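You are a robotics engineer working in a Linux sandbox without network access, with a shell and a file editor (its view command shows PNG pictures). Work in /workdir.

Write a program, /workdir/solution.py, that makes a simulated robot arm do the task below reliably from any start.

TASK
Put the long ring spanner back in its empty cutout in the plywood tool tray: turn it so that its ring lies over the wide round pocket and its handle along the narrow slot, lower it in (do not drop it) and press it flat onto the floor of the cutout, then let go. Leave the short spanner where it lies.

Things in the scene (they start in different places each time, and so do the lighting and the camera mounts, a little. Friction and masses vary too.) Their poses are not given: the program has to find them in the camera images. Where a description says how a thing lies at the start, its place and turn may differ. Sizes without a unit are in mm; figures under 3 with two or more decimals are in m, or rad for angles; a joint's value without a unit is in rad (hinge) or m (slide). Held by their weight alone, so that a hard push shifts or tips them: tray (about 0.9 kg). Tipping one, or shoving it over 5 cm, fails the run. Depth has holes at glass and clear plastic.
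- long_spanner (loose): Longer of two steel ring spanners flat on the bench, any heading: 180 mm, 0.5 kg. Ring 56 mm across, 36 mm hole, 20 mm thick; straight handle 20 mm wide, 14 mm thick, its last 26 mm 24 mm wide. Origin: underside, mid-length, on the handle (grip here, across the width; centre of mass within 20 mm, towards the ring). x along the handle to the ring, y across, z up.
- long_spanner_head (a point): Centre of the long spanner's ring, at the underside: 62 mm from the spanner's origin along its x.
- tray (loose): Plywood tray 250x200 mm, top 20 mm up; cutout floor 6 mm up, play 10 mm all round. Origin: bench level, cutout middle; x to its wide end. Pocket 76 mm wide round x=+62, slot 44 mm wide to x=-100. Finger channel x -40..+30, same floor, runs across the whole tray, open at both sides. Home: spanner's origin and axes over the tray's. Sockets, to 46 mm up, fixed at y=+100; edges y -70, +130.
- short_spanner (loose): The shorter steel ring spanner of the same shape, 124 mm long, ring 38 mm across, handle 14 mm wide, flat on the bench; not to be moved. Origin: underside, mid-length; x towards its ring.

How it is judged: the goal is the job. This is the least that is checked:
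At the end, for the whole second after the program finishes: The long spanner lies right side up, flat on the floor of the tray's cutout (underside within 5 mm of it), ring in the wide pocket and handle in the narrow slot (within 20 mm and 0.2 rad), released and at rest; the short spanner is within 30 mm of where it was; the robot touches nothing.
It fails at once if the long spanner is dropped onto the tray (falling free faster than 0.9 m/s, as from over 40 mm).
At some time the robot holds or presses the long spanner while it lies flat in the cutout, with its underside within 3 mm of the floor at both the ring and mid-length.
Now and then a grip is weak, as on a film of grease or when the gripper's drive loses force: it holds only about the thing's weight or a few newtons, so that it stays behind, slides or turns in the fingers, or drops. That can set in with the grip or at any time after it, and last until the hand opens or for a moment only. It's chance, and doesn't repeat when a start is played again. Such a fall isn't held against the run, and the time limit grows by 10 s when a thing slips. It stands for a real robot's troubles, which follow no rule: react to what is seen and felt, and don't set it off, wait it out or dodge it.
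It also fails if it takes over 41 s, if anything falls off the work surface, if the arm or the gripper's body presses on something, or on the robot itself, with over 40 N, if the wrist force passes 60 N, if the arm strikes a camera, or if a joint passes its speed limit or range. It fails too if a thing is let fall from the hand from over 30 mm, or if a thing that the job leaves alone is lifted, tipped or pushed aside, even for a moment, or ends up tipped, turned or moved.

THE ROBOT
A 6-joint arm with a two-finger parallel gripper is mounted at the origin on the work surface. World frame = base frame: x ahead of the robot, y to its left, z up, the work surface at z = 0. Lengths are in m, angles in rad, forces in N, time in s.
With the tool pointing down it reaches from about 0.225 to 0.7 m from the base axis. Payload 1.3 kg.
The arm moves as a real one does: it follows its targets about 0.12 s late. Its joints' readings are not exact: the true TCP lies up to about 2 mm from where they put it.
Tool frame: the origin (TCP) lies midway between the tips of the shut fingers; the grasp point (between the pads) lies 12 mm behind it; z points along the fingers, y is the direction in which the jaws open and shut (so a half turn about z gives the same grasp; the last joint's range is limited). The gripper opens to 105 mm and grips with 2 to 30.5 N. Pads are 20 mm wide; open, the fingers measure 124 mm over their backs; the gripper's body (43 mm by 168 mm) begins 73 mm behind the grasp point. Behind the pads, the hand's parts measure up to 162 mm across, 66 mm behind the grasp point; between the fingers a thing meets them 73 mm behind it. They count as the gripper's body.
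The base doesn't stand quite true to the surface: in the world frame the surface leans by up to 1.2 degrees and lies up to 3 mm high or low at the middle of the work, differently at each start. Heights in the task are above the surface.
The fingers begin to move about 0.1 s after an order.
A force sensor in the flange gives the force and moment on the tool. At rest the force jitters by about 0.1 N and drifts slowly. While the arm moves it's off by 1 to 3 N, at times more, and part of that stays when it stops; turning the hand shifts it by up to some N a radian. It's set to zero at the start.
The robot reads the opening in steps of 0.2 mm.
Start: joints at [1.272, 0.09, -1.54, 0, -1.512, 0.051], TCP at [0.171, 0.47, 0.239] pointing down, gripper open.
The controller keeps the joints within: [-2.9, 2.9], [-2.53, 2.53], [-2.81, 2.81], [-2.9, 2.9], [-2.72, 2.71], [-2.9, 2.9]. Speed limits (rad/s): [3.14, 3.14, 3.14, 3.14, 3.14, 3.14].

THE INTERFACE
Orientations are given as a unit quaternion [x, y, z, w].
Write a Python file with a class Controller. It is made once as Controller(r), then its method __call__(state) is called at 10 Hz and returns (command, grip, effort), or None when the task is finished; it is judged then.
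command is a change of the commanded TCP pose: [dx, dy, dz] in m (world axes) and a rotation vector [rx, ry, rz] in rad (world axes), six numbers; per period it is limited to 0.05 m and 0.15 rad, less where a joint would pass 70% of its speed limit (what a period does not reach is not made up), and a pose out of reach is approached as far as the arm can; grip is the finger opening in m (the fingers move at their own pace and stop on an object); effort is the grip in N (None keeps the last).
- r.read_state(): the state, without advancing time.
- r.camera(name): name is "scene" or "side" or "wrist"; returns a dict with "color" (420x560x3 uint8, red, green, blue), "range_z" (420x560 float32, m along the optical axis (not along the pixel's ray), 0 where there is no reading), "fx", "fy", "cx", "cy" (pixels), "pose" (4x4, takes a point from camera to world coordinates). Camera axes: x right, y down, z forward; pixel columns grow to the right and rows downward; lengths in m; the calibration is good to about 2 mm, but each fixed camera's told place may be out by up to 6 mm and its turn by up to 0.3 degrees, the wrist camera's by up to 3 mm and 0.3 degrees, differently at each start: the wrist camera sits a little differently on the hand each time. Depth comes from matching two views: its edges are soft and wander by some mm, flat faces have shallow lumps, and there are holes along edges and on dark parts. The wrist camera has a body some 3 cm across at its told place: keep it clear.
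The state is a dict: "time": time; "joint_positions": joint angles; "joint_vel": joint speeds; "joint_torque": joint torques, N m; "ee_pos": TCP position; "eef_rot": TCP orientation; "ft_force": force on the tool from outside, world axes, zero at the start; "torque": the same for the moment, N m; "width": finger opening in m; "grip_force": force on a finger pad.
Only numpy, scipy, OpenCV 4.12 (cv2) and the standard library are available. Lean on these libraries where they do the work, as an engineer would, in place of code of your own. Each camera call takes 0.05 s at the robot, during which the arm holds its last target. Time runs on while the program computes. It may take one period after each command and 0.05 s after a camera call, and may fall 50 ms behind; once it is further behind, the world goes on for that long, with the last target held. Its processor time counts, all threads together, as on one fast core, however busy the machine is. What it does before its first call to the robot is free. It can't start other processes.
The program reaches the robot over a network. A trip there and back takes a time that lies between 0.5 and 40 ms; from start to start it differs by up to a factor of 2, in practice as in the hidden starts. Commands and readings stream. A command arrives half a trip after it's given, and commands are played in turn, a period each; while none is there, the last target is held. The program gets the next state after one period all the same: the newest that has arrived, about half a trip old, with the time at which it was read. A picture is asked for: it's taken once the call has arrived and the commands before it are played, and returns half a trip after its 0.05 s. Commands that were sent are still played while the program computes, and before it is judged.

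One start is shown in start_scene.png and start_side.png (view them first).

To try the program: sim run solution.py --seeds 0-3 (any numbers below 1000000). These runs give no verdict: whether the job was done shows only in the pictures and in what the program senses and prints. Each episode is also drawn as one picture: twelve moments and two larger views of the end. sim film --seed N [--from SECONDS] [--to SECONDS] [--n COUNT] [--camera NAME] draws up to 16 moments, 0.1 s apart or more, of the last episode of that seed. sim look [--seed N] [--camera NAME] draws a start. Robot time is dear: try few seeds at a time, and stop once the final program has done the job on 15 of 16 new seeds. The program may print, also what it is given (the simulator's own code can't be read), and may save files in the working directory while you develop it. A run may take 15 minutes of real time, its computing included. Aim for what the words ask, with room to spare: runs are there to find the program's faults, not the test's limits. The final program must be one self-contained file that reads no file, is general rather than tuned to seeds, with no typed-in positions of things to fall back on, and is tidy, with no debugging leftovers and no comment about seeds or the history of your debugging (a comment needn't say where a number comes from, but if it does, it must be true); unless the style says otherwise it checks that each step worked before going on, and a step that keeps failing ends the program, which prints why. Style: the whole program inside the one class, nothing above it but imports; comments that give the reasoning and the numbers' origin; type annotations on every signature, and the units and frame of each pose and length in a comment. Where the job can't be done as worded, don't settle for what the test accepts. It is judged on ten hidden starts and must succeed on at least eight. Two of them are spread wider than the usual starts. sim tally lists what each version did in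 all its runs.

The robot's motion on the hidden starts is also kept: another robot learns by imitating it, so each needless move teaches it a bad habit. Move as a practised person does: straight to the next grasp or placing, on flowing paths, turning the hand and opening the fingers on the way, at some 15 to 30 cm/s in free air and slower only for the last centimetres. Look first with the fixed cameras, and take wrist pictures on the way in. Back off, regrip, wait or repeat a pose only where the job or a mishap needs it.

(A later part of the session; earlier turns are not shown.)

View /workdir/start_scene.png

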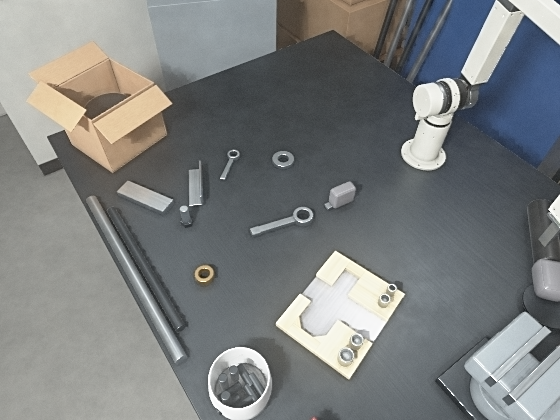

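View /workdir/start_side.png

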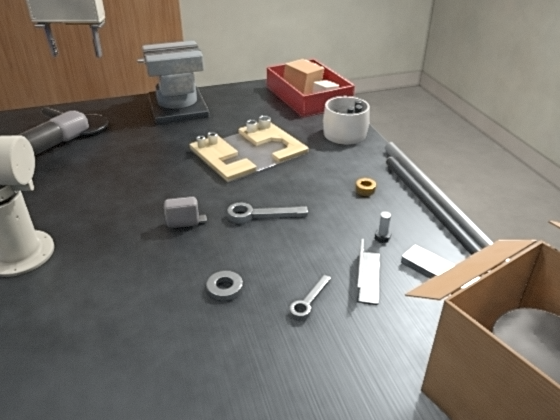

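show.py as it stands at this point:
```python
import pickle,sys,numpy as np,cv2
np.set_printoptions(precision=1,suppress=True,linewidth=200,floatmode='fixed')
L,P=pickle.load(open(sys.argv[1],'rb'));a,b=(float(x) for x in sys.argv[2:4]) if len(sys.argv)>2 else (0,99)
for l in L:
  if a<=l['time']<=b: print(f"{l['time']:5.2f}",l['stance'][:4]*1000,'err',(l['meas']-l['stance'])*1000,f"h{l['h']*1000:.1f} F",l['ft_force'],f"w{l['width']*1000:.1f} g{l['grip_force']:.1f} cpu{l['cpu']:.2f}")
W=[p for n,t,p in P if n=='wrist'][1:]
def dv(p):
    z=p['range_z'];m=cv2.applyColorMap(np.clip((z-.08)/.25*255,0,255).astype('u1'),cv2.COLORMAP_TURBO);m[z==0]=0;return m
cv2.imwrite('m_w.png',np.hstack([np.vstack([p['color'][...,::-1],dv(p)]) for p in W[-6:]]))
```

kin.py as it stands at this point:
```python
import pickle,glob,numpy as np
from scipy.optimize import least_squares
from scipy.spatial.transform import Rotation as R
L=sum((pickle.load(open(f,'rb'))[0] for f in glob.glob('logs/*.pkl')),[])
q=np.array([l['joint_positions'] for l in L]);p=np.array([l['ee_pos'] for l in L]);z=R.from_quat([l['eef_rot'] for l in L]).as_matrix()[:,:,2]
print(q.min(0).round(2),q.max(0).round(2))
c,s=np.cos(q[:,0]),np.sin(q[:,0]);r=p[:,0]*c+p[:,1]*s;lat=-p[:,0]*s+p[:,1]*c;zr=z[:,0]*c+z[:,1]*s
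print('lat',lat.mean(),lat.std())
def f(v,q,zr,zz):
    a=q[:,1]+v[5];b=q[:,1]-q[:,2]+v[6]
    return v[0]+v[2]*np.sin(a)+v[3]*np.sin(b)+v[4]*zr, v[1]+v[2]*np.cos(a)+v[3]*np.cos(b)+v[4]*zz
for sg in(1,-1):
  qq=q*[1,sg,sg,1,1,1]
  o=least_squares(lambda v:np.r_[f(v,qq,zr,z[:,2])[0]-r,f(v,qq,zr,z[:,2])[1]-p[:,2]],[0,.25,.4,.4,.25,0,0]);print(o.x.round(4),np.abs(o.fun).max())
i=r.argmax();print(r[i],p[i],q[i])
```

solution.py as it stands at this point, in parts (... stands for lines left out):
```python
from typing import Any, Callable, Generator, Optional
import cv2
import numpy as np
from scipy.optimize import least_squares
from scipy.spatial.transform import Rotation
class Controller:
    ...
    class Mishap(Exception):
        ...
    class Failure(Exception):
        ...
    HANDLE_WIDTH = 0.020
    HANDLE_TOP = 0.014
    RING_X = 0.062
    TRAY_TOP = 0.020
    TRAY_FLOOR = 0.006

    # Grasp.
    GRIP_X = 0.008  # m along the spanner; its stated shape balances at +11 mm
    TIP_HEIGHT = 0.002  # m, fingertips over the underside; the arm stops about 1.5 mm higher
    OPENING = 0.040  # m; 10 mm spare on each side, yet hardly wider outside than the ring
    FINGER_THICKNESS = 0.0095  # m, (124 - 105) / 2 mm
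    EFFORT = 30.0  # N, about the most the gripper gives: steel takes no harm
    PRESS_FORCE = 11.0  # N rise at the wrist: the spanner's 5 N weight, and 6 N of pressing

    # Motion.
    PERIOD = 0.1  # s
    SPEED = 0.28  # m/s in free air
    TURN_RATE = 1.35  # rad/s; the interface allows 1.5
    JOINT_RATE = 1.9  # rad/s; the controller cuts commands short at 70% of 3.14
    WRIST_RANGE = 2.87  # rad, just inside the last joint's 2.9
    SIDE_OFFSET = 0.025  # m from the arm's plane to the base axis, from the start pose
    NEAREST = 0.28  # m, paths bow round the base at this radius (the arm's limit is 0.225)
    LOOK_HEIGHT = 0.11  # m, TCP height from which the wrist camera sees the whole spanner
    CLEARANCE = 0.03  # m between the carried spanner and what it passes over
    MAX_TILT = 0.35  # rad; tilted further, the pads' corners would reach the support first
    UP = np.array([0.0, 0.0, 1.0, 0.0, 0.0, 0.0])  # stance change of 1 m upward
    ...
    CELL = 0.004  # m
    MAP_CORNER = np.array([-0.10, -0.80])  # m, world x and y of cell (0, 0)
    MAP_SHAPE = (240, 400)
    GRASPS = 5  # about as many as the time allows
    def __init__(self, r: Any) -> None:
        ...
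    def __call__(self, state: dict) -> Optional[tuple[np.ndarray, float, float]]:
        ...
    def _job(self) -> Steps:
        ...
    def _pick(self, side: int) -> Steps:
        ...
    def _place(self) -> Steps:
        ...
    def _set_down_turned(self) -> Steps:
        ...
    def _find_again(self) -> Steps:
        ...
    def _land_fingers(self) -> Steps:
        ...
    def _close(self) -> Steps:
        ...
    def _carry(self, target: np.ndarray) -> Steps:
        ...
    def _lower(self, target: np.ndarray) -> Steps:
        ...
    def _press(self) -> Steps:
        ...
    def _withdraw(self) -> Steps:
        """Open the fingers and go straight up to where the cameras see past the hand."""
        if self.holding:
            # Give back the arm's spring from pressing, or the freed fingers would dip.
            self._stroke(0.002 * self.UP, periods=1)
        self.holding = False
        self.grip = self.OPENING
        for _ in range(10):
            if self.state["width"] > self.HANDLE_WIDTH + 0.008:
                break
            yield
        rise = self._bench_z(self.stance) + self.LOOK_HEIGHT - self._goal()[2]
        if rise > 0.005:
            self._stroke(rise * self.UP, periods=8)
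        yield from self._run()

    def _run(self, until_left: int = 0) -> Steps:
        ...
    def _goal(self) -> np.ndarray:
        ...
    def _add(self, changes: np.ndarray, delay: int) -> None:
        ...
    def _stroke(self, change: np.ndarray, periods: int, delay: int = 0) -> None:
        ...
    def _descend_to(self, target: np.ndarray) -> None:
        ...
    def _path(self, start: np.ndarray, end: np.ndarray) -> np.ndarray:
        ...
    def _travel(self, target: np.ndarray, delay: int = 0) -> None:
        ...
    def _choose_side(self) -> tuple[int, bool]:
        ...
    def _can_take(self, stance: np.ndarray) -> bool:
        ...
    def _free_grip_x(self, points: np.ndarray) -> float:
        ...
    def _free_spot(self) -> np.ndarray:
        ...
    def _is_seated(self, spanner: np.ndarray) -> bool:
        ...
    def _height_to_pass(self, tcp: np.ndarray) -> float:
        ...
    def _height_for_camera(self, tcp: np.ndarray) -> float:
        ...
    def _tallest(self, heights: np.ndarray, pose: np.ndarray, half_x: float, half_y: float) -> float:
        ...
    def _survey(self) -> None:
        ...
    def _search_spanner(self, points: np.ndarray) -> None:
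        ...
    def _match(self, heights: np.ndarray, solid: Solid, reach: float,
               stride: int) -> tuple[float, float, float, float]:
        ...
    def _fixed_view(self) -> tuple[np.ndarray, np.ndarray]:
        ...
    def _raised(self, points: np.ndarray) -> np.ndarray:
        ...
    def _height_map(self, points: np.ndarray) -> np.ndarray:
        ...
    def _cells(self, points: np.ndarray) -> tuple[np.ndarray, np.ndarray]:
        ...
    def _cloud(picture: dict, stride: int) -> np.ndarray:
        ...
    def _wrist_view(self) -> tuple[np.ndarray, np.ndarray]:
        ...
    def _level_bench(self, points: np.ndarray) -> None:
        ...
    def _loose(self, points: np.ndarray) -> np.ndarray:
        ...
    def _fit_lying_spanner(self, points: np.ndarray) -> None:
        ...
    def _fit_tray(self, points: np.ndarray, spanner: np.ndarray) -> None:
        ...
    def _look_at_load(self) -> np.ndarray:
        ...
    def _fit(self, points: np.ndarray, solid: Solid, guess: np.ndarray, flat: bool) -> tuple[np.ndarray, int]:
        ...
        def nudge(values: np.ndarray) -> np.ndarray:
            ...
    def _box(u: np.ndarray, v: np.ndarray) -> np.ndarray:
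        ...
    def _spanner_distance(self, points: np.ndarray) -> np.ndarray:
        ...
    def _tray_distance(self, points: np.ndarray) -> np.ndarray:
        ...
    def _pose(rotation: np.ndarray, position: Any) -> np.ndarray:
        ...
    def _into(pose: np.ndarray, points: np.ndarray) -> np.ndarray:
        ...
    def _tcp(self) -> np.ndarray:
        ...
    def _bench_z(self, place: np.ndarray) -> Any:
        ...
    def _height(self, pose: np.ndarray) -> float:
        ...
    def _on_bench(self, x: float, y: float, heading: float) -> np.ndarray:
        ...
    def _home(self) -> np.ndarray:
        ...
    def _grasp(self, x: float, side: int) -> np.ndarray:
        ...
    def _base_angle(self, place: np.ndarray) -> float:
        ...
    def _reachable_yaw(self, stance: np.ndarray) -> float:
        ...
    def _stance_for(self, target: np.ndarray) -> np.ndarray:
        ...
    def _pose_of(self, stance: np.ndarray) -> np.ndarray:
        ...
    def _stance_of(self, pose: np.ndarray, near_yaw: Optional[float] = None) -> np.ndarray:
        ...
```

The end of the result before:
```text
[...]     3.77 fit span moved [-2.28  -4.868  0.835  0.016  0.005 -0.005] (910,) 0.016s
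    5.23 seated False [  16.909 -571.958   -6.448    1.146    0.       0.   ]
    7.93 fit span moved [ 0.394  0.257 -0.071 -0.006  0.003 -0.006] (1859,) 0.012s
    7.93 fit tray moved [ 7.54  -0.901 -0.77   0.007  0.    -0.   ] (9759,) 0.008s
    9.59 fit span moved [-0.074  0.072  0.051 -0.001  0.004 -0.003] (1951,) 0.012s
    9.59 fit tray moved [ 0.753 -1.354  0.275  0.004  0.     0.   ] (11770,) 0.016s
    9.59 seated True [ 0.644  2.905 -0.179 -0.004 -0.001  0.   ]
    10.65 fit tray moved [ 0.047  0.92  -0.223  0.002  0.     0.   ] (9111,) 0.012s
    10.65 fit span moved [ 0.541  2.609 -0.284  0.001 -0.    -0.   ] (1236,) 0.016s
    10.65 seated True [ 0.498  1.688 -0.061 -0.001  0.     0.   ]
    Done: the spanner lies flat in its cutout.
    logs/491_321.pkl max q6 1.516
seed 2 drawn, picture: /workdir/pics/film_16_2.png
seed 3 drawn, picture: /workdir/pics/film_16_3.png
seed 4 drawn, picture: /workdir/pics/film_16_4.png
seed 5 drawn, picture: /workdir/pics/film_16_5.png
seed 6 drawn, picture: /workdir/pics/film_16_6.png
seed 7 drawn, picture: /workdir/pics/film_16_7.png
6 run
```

```bash
cd /workdir; python3 show.py logs/623_89.pkl 8.3 11; cat > rep.py <<'E'
import pickle,glob,sys,numpy as np,solution,cv2,time
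from scipy.spatial.transform import Rotation as Ro
np.set_printoptions(precision=2,suppress=True,linewidth=170)
class R:
    def __init__(s,L,P): s.L=L;s.P=list(P)
    def read_state(s): return s.L[0]
    def camera(s,n):
        m,t,p=s.P.pop(0);assert m==n;return p
rng=np.random.default_rng(0)
class C(solution.Controller):
    def _fit(s,pts,solid,g,flat):
        r=super()._fit(pts,solid,g,flat)
        if s.state['time']>1:
            o=[];t=time.process_time()
            for k in range(8):
                d=s._pose(Ro.from_rotvec([0,0,rng.uniform(-.05,.05)]).as_matrix(),rng.uniform(-1,1,3)*[.008,.008,.002])
                e=np.linalg.inv(r[0])@super()._fit(pts,solid,r[0]@d,flat)[0];o.append([e[0,3]*1e3,e[1,3]*1e3,e[1,0]*100])
            print('  ',solid.__name__[1:5],np.abs(o).max(0),f'{(time.process_time()-t)/8:.3f}',end='')
        return r
for f in sorted(glob.glob('logs/*.pkl')):
    L,P=pickle.load(open(f,'rb'));c=C(R(L,P))
    try:
      for l in L:
        if c(l) is None: break
    except Exception as e: print('x',repr(e))
E
OMP_NUM_THREADS=1 python3 rep.py
```

View /workdir/m_w.png

```text
 8.38 [ 628.7   79.1   51.3 2920.4] err [  -6.8  -37.9    7.6 -195.6    2.6   -4.9] h59.9 F [ 2.6 -0.7 -4.7] w19.8 g30.0 cpu0.05
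 8.54 [ 630.3   84.3   47.6 2950.7] err [  -3.3  -17.6   10.9 -100.4    5.8   -5.1] h59.7 F [ 3.4 -0.8 -4.5] w19.8 g30.0 cpu0.00
 8.64 [ 630.9   85.1   41.0 2958.0] err [ -1.6  -8.7  16.5 -54.9   8.2  -5.3] h58.7 F [ 6.0 -1.1 -4.7] w19.8 g30.0 cpu0.00
 8.74 [ 631.0   84.8   32.5 2958.0] err [ -0.2  -1.8  21.7 -19.3   6.7  -3.6] h55.4 F [ 5.2 -0.0 -4.1] w19.8 g30.0 cpu0.00
 8.84 [ 631.0   84.8   23.9 2958.0] err [ 0.4  0.2 22.5 -5.1  3.6 -1.3] h47.7 F [ 5.0  0.3 -4.5] w19.8 g30.0 cpu0.00
 8.94 [ 631.0   84.8   17.3 2958.0] err [ 2.1  0.5 21.0 -1.8  2.2 -2.6] h39.6 F [ 6.6  0.0 -4.6] w19.8 g30.0 cpu0.00
 9.04 [ 631.0   84.8   13.7 2958.0] err [ 2.3  0.5 15.8 -1.2  1.6 -2.2] h30.8 F [ 5.0 -0.6 -3.3] w19.8 g30.0 cpu0.00
 9.14 [ 631.0   84.8   11.1 2958.0] err [ 1.1  0.4 10.0 -0.8  1.0  1.1] h22.4 F [ 6.1 -1.2 -3.2] w19.8 g30.0 cpu0.00
 9.24 [ 631.0   84.8    9.6 2958.0] err [ 0.5  0.4  6.3 -0.5  0.6  2.6] h17.2 F [ 6.2 -0.9 -4.2] w19.8 g30.0 cpu0.00
 9.34 [ 631.0   84.8    8.1 2958.0] err [ 0.5  0.6  5.1 -0.2  0.6  2.3] h14.5 F [ 5.6 -0.7 -3.7] w19.8 g30.0 cpu0.00
 9.44 [ 631.0   84.8    6.6 2958.0] err [ 0.6  0.6  4.9 -0.1  0.6  2.0] h12.9 F [ 5.8 -0.3 -3.8] w19.8 g30.0 cpu0.00
 9.54 [ 631.0   84.8    5.1 2958.0] err [0.5 0.7 4.9 0.0 0.6 2.0] h11.3 F [ 5.4 -0.6 -3.3] w19.8 g30.0 cpu0.00
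 9.64 [ 631.0   84.8    3.6 2958.0] err [0.4 0.7 4.8 0.1 0.6 2.2] h9.7 F [ 6.0 -0.6 -3.5] w19.8 g30.0 cpu0.00
 9.74 [ 631.0   84.8    3.1 2958.0] err [0.9 0.7 4.6 0.2 0.6 0.8] h9.0 F [ 5.1 -0.9  0.3] w19.8 g30.0 cpu0.00
 9.84 [ 631.0   84.8    2.6 2958.0] err [ 1.5  0.8  5.1  0.3  0.7 -1.0] h9.0 F [ 4.5 -0.8  3.4] w19.8 g30.0 cpu0.00
 9.94 [ 631.0   84.8    2.1 2958.0] err [ 1.9  0.8  5.6  0.3  0.9 -2.1] h9.0 F [ 3.9 -0.7  6.1] w19.8 g30.0 cpu0.00
10.04 [ 631.0   84.8    1.6 2958.0] err [ 2.1  0.8  6.1  0.4  0.9 -2.9] h9.0 F [ 3.2 -0.8  7.3] w19.8 g30.0 cpu0.00
10.14 [ 631.0   84.8    1.6 2958.0] err [ 2.3  0.8  6.1  0.4  1.0 -3.6] h9.0 F [ 3.6 -0.5  8.5] w19.8 g30.0 cpu0.00
10.24 [ 631.0   84.8    3.6 2958.0] err [ 2.5  0.9  4.0  0.4  1.0 -4.1] h9.0 F [ 3.2 -0.3  9.1] w19.8 g30.0 cpu0.04
10.40 [ 631.0   84.8    3.6 2958.0] err [ 2.6  0.9  4.0  0.5  1.0 -4.3] h9.0 F [ 3.2 -0.3  9.4] w19.8 g30.0 cpu0.00
10.50 [ 631.0   84.8    6.4 2958.0] err [ 2.4  0.0  0.7  1.0 -1.3 -3.7] h8.4 F [ 5.1 -6.4  4.5] w32.0 g2.5 cpu0.00
10.60 [ 631.0   84.8   16.0 2958.0] err [ 2.3  0.2 -8.9  0.9 -0.9 -3.3] h8.4 F [ 6.5 -3.0  3.0] w39.1 g1.5 cpu0.00
10.70 [ 631.0   84.8   33.5 2958.0] err [  0.9   0.5 -26.4   0.2   0.1   1.5] h8.4 F [ 8.3 -0.7  2.2] w39.8 g1.2 cpu0.00
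10.80 [ 631.0   84.8   56.2 2958.0] err [ -3.5   0.0 -46.2  -0.2  -1.4  15.5] h11.2 F [ 6.4 -1.3 -1.1] w40.0 g0.0 cpu0.00
10.90 [ 631.0   84.8   78.8 2958.0] err [ -4.4  -0.1 -53.9  -0.3  -1.9  17.8] h26.2 F [ 4.2 -0.6 -0.9] w40.0 g0.0 cpu0.00
11.00 [ 631.0   84.8   96.4 2958.0] err [ -2.8   0.1 -48.3  -0.5  -1.2  13.7] h49.2 F [6.4 1.1 0.3] w40.0 g0.0 cpu0.00
   span [0.01 0.1  0.2 ] 0.013At 6.4 s: the grip came to only 0 N.
x AssertionError()
   span [0.   0.05 0.1 ] 0.016   span [9.21 0.13 0.17] 0.016   tray [0.1  0.24 0.35] 0.016   span [0.03 0.35 0.66] 0.016   tray [1.04 0.66 0.95] 0.016   tray [0.2  0.76 0.16] 0.015   span [0. 0. 0.] 0.016Done: the spanner lies flat in its cutout.
   span [0.01 0.01 0.01] 0.014   span [0.   0.08 0.13] 0.014   tray [0.17 0.12 0.14] 0.015   span [0.   0.27 0.45] 0.014   tray [0.22 0.45 0.36] 0.015   tray [0.47 0.45 0.76] 0.015   span [0.01 0.04 0.07] 0.016Done: the spanner lies flat in its cutout.
   span [0.01 0.06 0.11] 0.015   span [0.05 0.14 0.41] 0.014   tray [0.21 0.33 0.33] 0.014   span [0.07 0.08 0.15] 0.015   tray [0.22 0.39 0.38] 0.017   tray [0.41 0.72 0.99] 0.014   span [0.02 0.11 0.18] 0.016Done: the spanner lies flat in its cutout.
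   span [0.02 0.02 0.04] 0.015   span [0.07 0.02 0.15] 0.017   tray [0.22 0.73 0.69] 0.016   span [0. 0. 0.] 0.015   tray [1.   0.51 0.67] 0.017   tray [0.14 0.32 0.33] 0.014   span [0.   0.   0.01] 0.016Done: the spanner lies flat in its cutout.
   span [0.01 0.03 0.04] 0.014   span [0.   0.07 0.11] 0.014   tray [0.18 0.16 0.3 ] 0.015   span [0.   0.4  0.67] 0.014   tray [0.18 0.28 0.17] 0.016   tray [0.08 0.76 0.27] 0.015   span [0. 0. 0.] 0.016Done: the spanner lies flat in its cutout.
   span [0.   0.   0.01] 0.015   span [0.01 0.2  0.33] 0.017   tray [0.24 0.38 0.4 ] 0.015   span [0.04 0.18 0.33] 0.015   tray [1.66 0.87 0.97] 0.018   tray [0.21 0.25 0.21] 0.015   span [0. 0. 0.] 0.016Done: the spanner lies flat in its cutout.
   span [0.   0.03 0.03] 0.012   span [0.04 0.14 0.3 ] 0.012   tray [0.16 0.7  0.36] 0.011   span [0.05 0.02 0.16] 0.012   tray [0.39 0.65 0.8 ] 0.014   tray [0.22 0.76 0.33] 0.012   span [0.01 0.01 0.05] 0.011Done: the spanner lies flat in its cutout.
```

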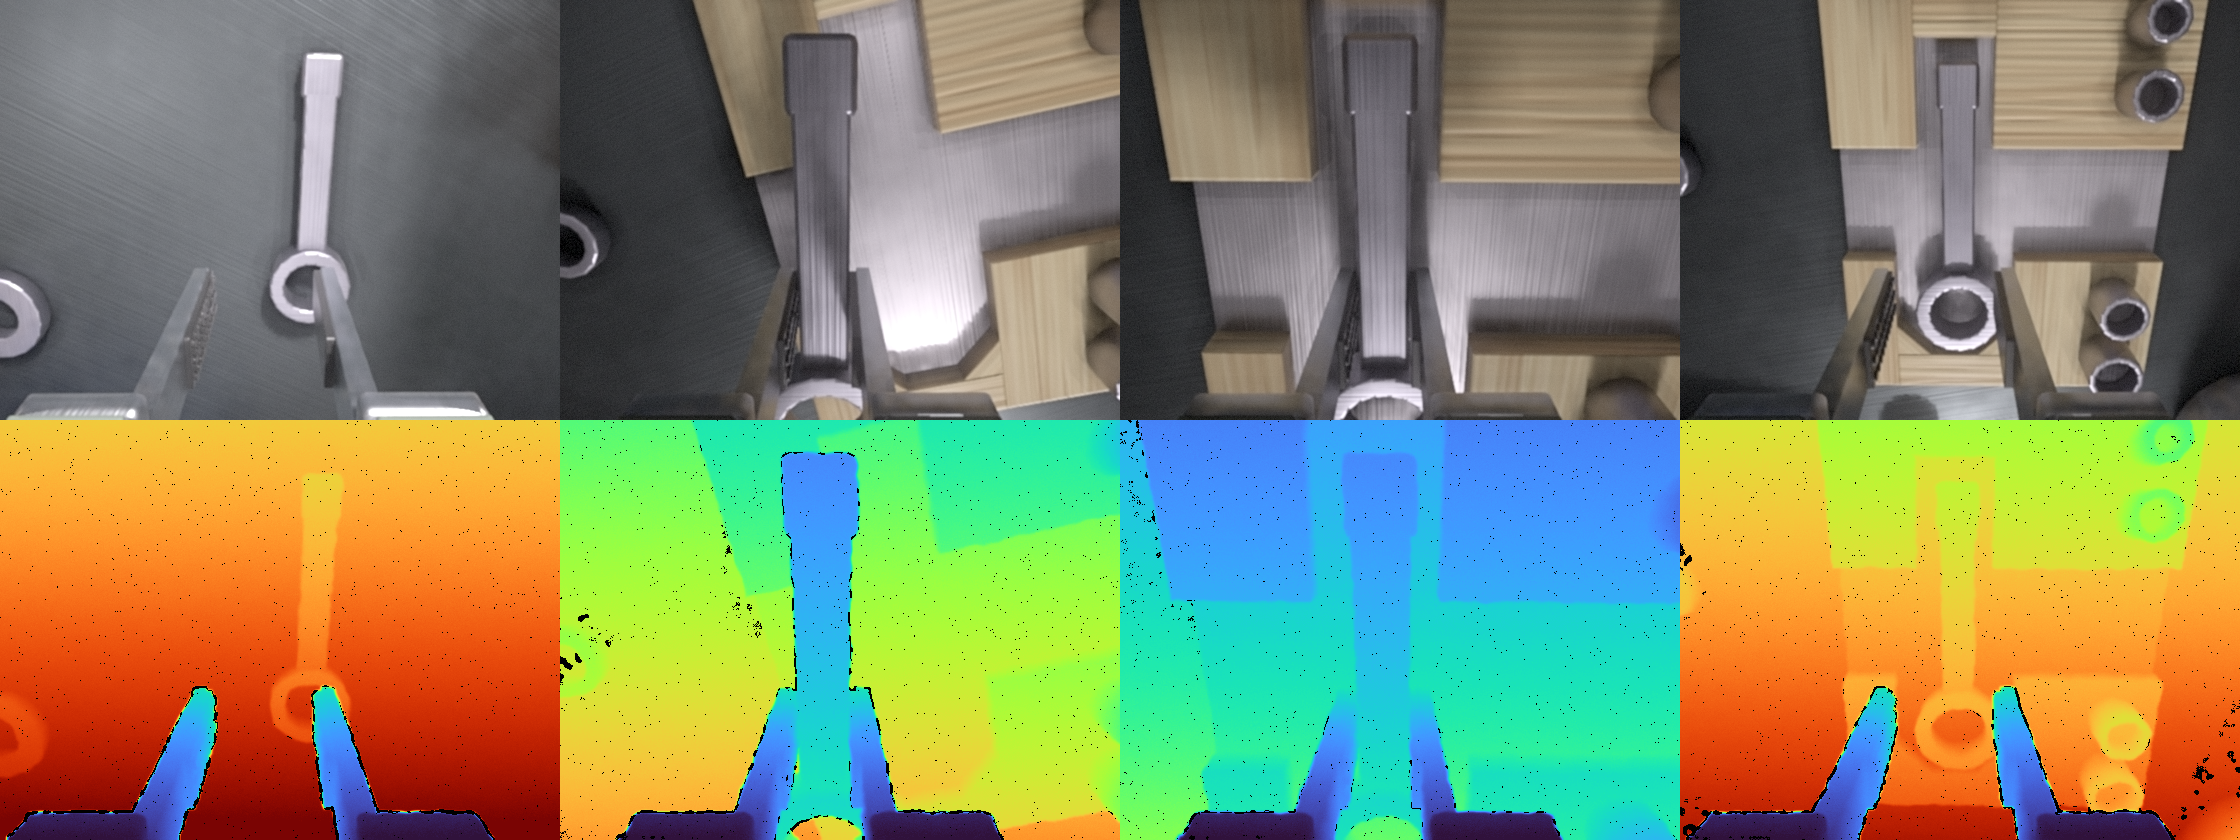

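```bash
cd /workdir; python3 - <<'E'
s=open('solution.py').read()
s=s.replace("""            # Give back the arm's spring from pressing, or the freed fingers would dip.
            self._stroke(0.002 * self.UP, periods=1)
""","""            # Take the pressing off first, or the opening fingers would dip and drag the tray.
            self._stroke((self.state["ee_pos"][2] - 0.001 - self.stance[2]) * self.UP, periods=1)
            yield
""")
s=s.replace("TIP_HEIGHT = 0.002  # m, fingertips over the underside; the arm stops about 1.5 mm higher","TIP_HEIGHT = 0.003  # m, fingertips over the underside: the wrist camera's error in place")
open('solution.py','w').write(s)
E
cat > mk.sh <<'E'
# usage: mk.sh out 'condition' effort duration
cat solution.py harness.py > $1
cat >> $1 <<EOF
    t0=None; over=False
    def tamper(s,out):
        d=np.linalg.norm(s.stance[:2]-s.tray[:2,3]); h=s.stance[2]-s._bench_z(s.stance); st=s.state
        if s.t0 is None and s.holding and ($2): s.t0=st['time']; print('FAULT',s.t0)
        if s.t0 is not None and not s.over:
            if s.grip>0 or st['time']>s.t0+$4: s.over=True
            else: return out[0],out[1],$3
        return out
EOF
E
sh mk.sh f1.py 'True' 2.0 99; sh mk.sh f2.py 'd<0.33' 2.0 99; sh mk.sh f3.py 'd<0.13' 2.0 99;  sh mk.sh f4.py 'd<0.02' 2.0 99
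sim run f1.py --seeds 10; sim run f2.py --seeds 11; sim run f3.py --seeds 12;  sim run f4.py --seeds 13
```

```text
seed 10: ran (16.63 s, 1.1 s of it while the program computed)
  peaks (forces smoothed over 0.04 s; joint_speed as a share of its limit): {'wrist_N': 8.19, 'joint_speed': 0.35}
  printed:
    match [0.508  0.144  6.1436 0.0406]
    0.05 fit tray moved [-0.855  2.151  1.008 -0.008  0.    -0.   ] (3850,) 0.032s
    match [ 0.468  -0.388   0.8378  0.1082]
    0.05 fit span moved [ 0.489 -1.495 -1.156  0.036  0.     0.   ] (1193,) 0.028s
    4.44 fit span moved [-6.642 -4.674  1.206  0.006  0.003 -0.002] (839,) 0.008s
    5.90 seated False [  41.816 -542.771   -6.958    1.027    0.       0.   ]
    FAULT 5.9
    At 6.4 s: the spanner slipped out of the fingers.
    match [ 0.464  -0.384   0.8378  0.1442]
    7.50 fit span moved [ 0.051 -0.522 -0.87   0.04   0.     0.   ] (1063,) 0.016s
    8.43 fit span moved [-7.214 -4.309  0.813  0.005  0.003  0.   ] (1037,) 0.016s
    9.88 seated False [  35.643 -539.53    -7.065    1.031    0.       0.   ]
    12.47 fit span moved [-0.047  1.398 -2.316 -0.002 -0.067  0.005] (2163,) 0.016s
    12.47 fit tray moved [ 0.388 -5.093 -2.375  0.004  0.    -0.   ] (10283,) 0.016s
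    14.12 fit span moved [-0.176 -0.589 -0.024  0.007  0.005 -0.001] (2200,) 0.012s
    14.12 fit tray moved [ 0.46  -0.629 -0.04   0.004  0.     0.   ] (13291,) 0.012s
    14.12 seated True [ 1.642  1.621 -0.131  0.003 -0.003  0.001]
    15.28 fit tray moved [ 0.464  0.575  0.085 -0.004  0.    -0.   ] (8980,) 0.008s
    15.28 fit span moved [ 2.129  2.548 -0.079 -0.008 -0.002 -0.003] (1238,) 0.016s
    15.28 seated True [ 1.658  1.979 -0.163 -0.004  0.     0.   ]
    Done: the spanner lies flat in its cutout.
    logs/508_141.pkl max q6 1.572
seed 10 drawn, picture: /workdir/pics/film_17_10.png
1 run
seed 11: ran (16.3 s, 1.26 s of it while the program computed)
  peaks (forces smoothed over 0.04 s; joint_speed as a share of its limit): {'wrist_N': 8.11, 'joint_speed': 0.37}
  printed:
    match [0.548  0.12   6.0039 0.0608]
    0.05 fit tray moved [ 0.718 -0.267  0.879  0.058  0.     0.   ] (3896,) 0.032s
    match [ 0.592  -0.108   2.9322  0.1037]
    0.05 fit span moved [ 0.615  2.144 -1.75   0.036  0.     0.   ] (760,) 0.032s
    3.77 fit span moved [-0.845 -0.616  1.594  0.005  0.004  0.011] (1105,) 0.016s
    5.23 seated False [  92.449 -213.996   -7.035   -3.089    0.       0.   ]
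    FAULT 5.2333
    At 5.6 s: the spanner slipped out of the fingers.
    match [ 0.588  -0.112   2.9322  0.19  ]
    6.73 fit span moved [ 3.043 -1.269 -0.733  0.03   0.     0.   ] (786,) 0.028s
    7.78 fit span moved [-1.655  0.332  0.499  0.011  0.004  0.001] (1122,) 0.016s
    9.23 seated False [  87.809 -216.309   -7.114   -3.089    0.       0.   ]
    12.13 fit span moved [ 1.053  1.246 -0.321 -0.003  0.009  0.012] (1298,) 0.008s
    12.13 fit tray moved [ 3.262  5.224 -1.198 -0.007  0.    -0.   ] (13734,) 0.012s
    13.79 fit span moved [-0.276  0.137  0.064 -0.    -0.001  0.004] (1320,) 0.008s
    13.79 fit tray moved [-0.741  0.027 -0.351  0.002  0.    -0.   ] (15045,) 0.008s
    13.79 seated True [ 2.308  1.666  0.185 -0.002 -0.003  0.006]
    14.94 fit tray moved [ 0.36   0.552  0.338 -0.002  0.     0.   ] (8919,) 0.012s
    14.94 fit span moved [ 2.418  2.349  0.266 -0.002 -0.002  0.005] (1201,) 0.012s
    14.94 seated True [ 2.054  1.801 -0.072 -0.     0.     0.   ]
    Done: the spanner lies flat in its cutout.
    logs/553_125.pkl max q6 2.618
seed 11 drawn, picture: /workdir/pics/film_18_11.png
1 run
seed 12: ran (17.11 s, 0.93 s of it while the program computed)
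  peaks (forces smoothed over 0.04 s; joint_speed as a share of its limit): {'wrist_N': 7.85, 'joint_speed': 0.26}
  printed:
    match [0.54   0.216  6.1436 0.0598]
    0.06 fit tray moved [ 1.006 -1.4    1.116  0.014  0.     0.   ] (3666,) 0.048s
    match [ 0.496  -0.392   0.2793  0.1128]
    0.06 fit span moved [ 2.092 -0.043 -0.491  0.002  0.    -0.   ] (1038,) 0.032s
    4.49 fit span moved [ 3.84  -6.934  0.507  0.01   0.001 -0.001] (991,) 0.016s
    5.95 seated False [  39.573 -611.413   -7.1      0.417    0.       0.   ]
    FAULT 8.25
    At 8.3 s: the spanner slipped out of the fingers.
    match [0.524  0.08   6.1436 0.1806]
    9.45 fit span moved [-0.39   1.481  1.821  0.037  0.     0.   ] (395,) 0.032s
    10.38 fit tray moved [ 3.844  1.209 -0.348 -0.001  0.     0.   ] (7556,) 0.008s
    10.38 fit span moved [ 6.53  -4.951 -5.9    0.032  0.084  0.011] (1092,) 0.016s
    11.83 seated False [   3.047 -140.051   -6.499    0.056    0.       0.   ]
    12.93 fit span moved [-0.363 -0.262  0.363 -0.003  0.002  0.001] (1862,) 0.012s
    12.93 fit tray moved [-0.001 -0.669  0.043  0.006  0.    -0.   ] (10655,) 0.008s
    14.59 fit span moved [-0.061  0.235  0.171 -0.003  0.007  0.003] (1918,) 0.012s
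    14.59 fit tray moved [ 0.165 -1.14   0.1    0.001  0.     0.   ] (11826,) 0.012s
    14.59 seated True [ 1.598  2.328 -0.024 -0.004  0.001  0.006]
    15.75 fit tray moved [ 0.004  0.842 -0.356 -0.008  0.     0.   ] (8995,) 0.012s
    15.75 fit span moved [ 1.762  2.671 -0.582 -0.003  0.    -0.001] (1223,) 0.012s
    15.75 seated True [ 1.744  1.842 -0.225  0.005  0.     0.   ]
    Done: the spanner lies flat in its cutout.
    logs/545_214.pkl max q6 0.91
seed 12 drawn, picture: /workdir/pics/film_19_12.png
1 run
seed 13: ran (15.33 s, 0.7 s of it while the program computed)
  peaks (forces smoothed over 0.04 s; joint_speed as a share of its limit): {'wrist_N': 13.43, 'joint_speed': 0.28}
  printed:
    match [0.596  0.216  6.1436 0.0875]
    0.05 fit tray moved [-1.17  -0.675 -0.127  0.073  0.     0.   ] (3846,) 0.040s
    match [ 0.52   -0.396   0.8378  0.1084]
    0.05 fit span moved [-3.421 -1.516 -0.438 -0.006  0.     0.   ] (1288,) 0.044s
    4.31 fit span moved [ 1.877 -6.057  0.488  0.001 -0.001 -0.008] (969,) 0.012s
    5.77 seated False [ -28.723 -621.057   -5.823    0.9      0.       0.   ]
    8.57 fit span moved [-0.232 -2.522 -0.163  0.003 -0.001 -0.004] (1889,) 0.016s
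    8.57 fit tray moved [ 6.843 -1.845  0.033  0.003  0.    -0.   ] (10995,) 0.016s
    FAULT 8.5667
    At 8.7 s: the spanner slipped out of the fingers.
    match [0.588  0.216  6.1436 0.2261]
    9.82 fit span moved [ 2.88  -0.189 -4.666  0.01   0.     0.   ] (595,) 0.028s
    10.57 fit tray moved [ 0.542 -0.865  0.2    0.004  0.    -0.   ] (8804,) 0.012s
    10.57 fit span moved [ 5.095 -2.072  1.864 -0.019  0.03  -0.002] (1136,) 0.008s
    12.03 seated True [-6.248  0.012 -0.272 -0.089  0.     0.   ]
    12.82 fit span moved [-0.855 -2.074  0.082 -0.004  0.001 -0.008] (1784,) 0.012s
    12.82 fit tray moved [-0.648  1.197  0.051 -0.007  0.    -0.   ] (11684,) 0.008s
    12.82 seated True [-4.552 -2.336 -0.381 -0.087 -0.005 -0.005]
    13.98 fit tray moved [ 0.251 -1.246 -0.149  0.001  0.     0.   ] (8901,) 0.008s
    13.98 fit span moved [-3.985 -2.627 -0.446 -0.087 -0.006 -0.004] (1180,) 0.012s
    13.98 seated True [-4.237 -1.377 -0.297 -0.088  0.     0.   ]
    Done: the spanner lies flat in its cutout.
    logs/602_212.pkl max q6 1.436
seed 13 drawn, picture: /workdir/pics/film_20_13.png
1 run
```

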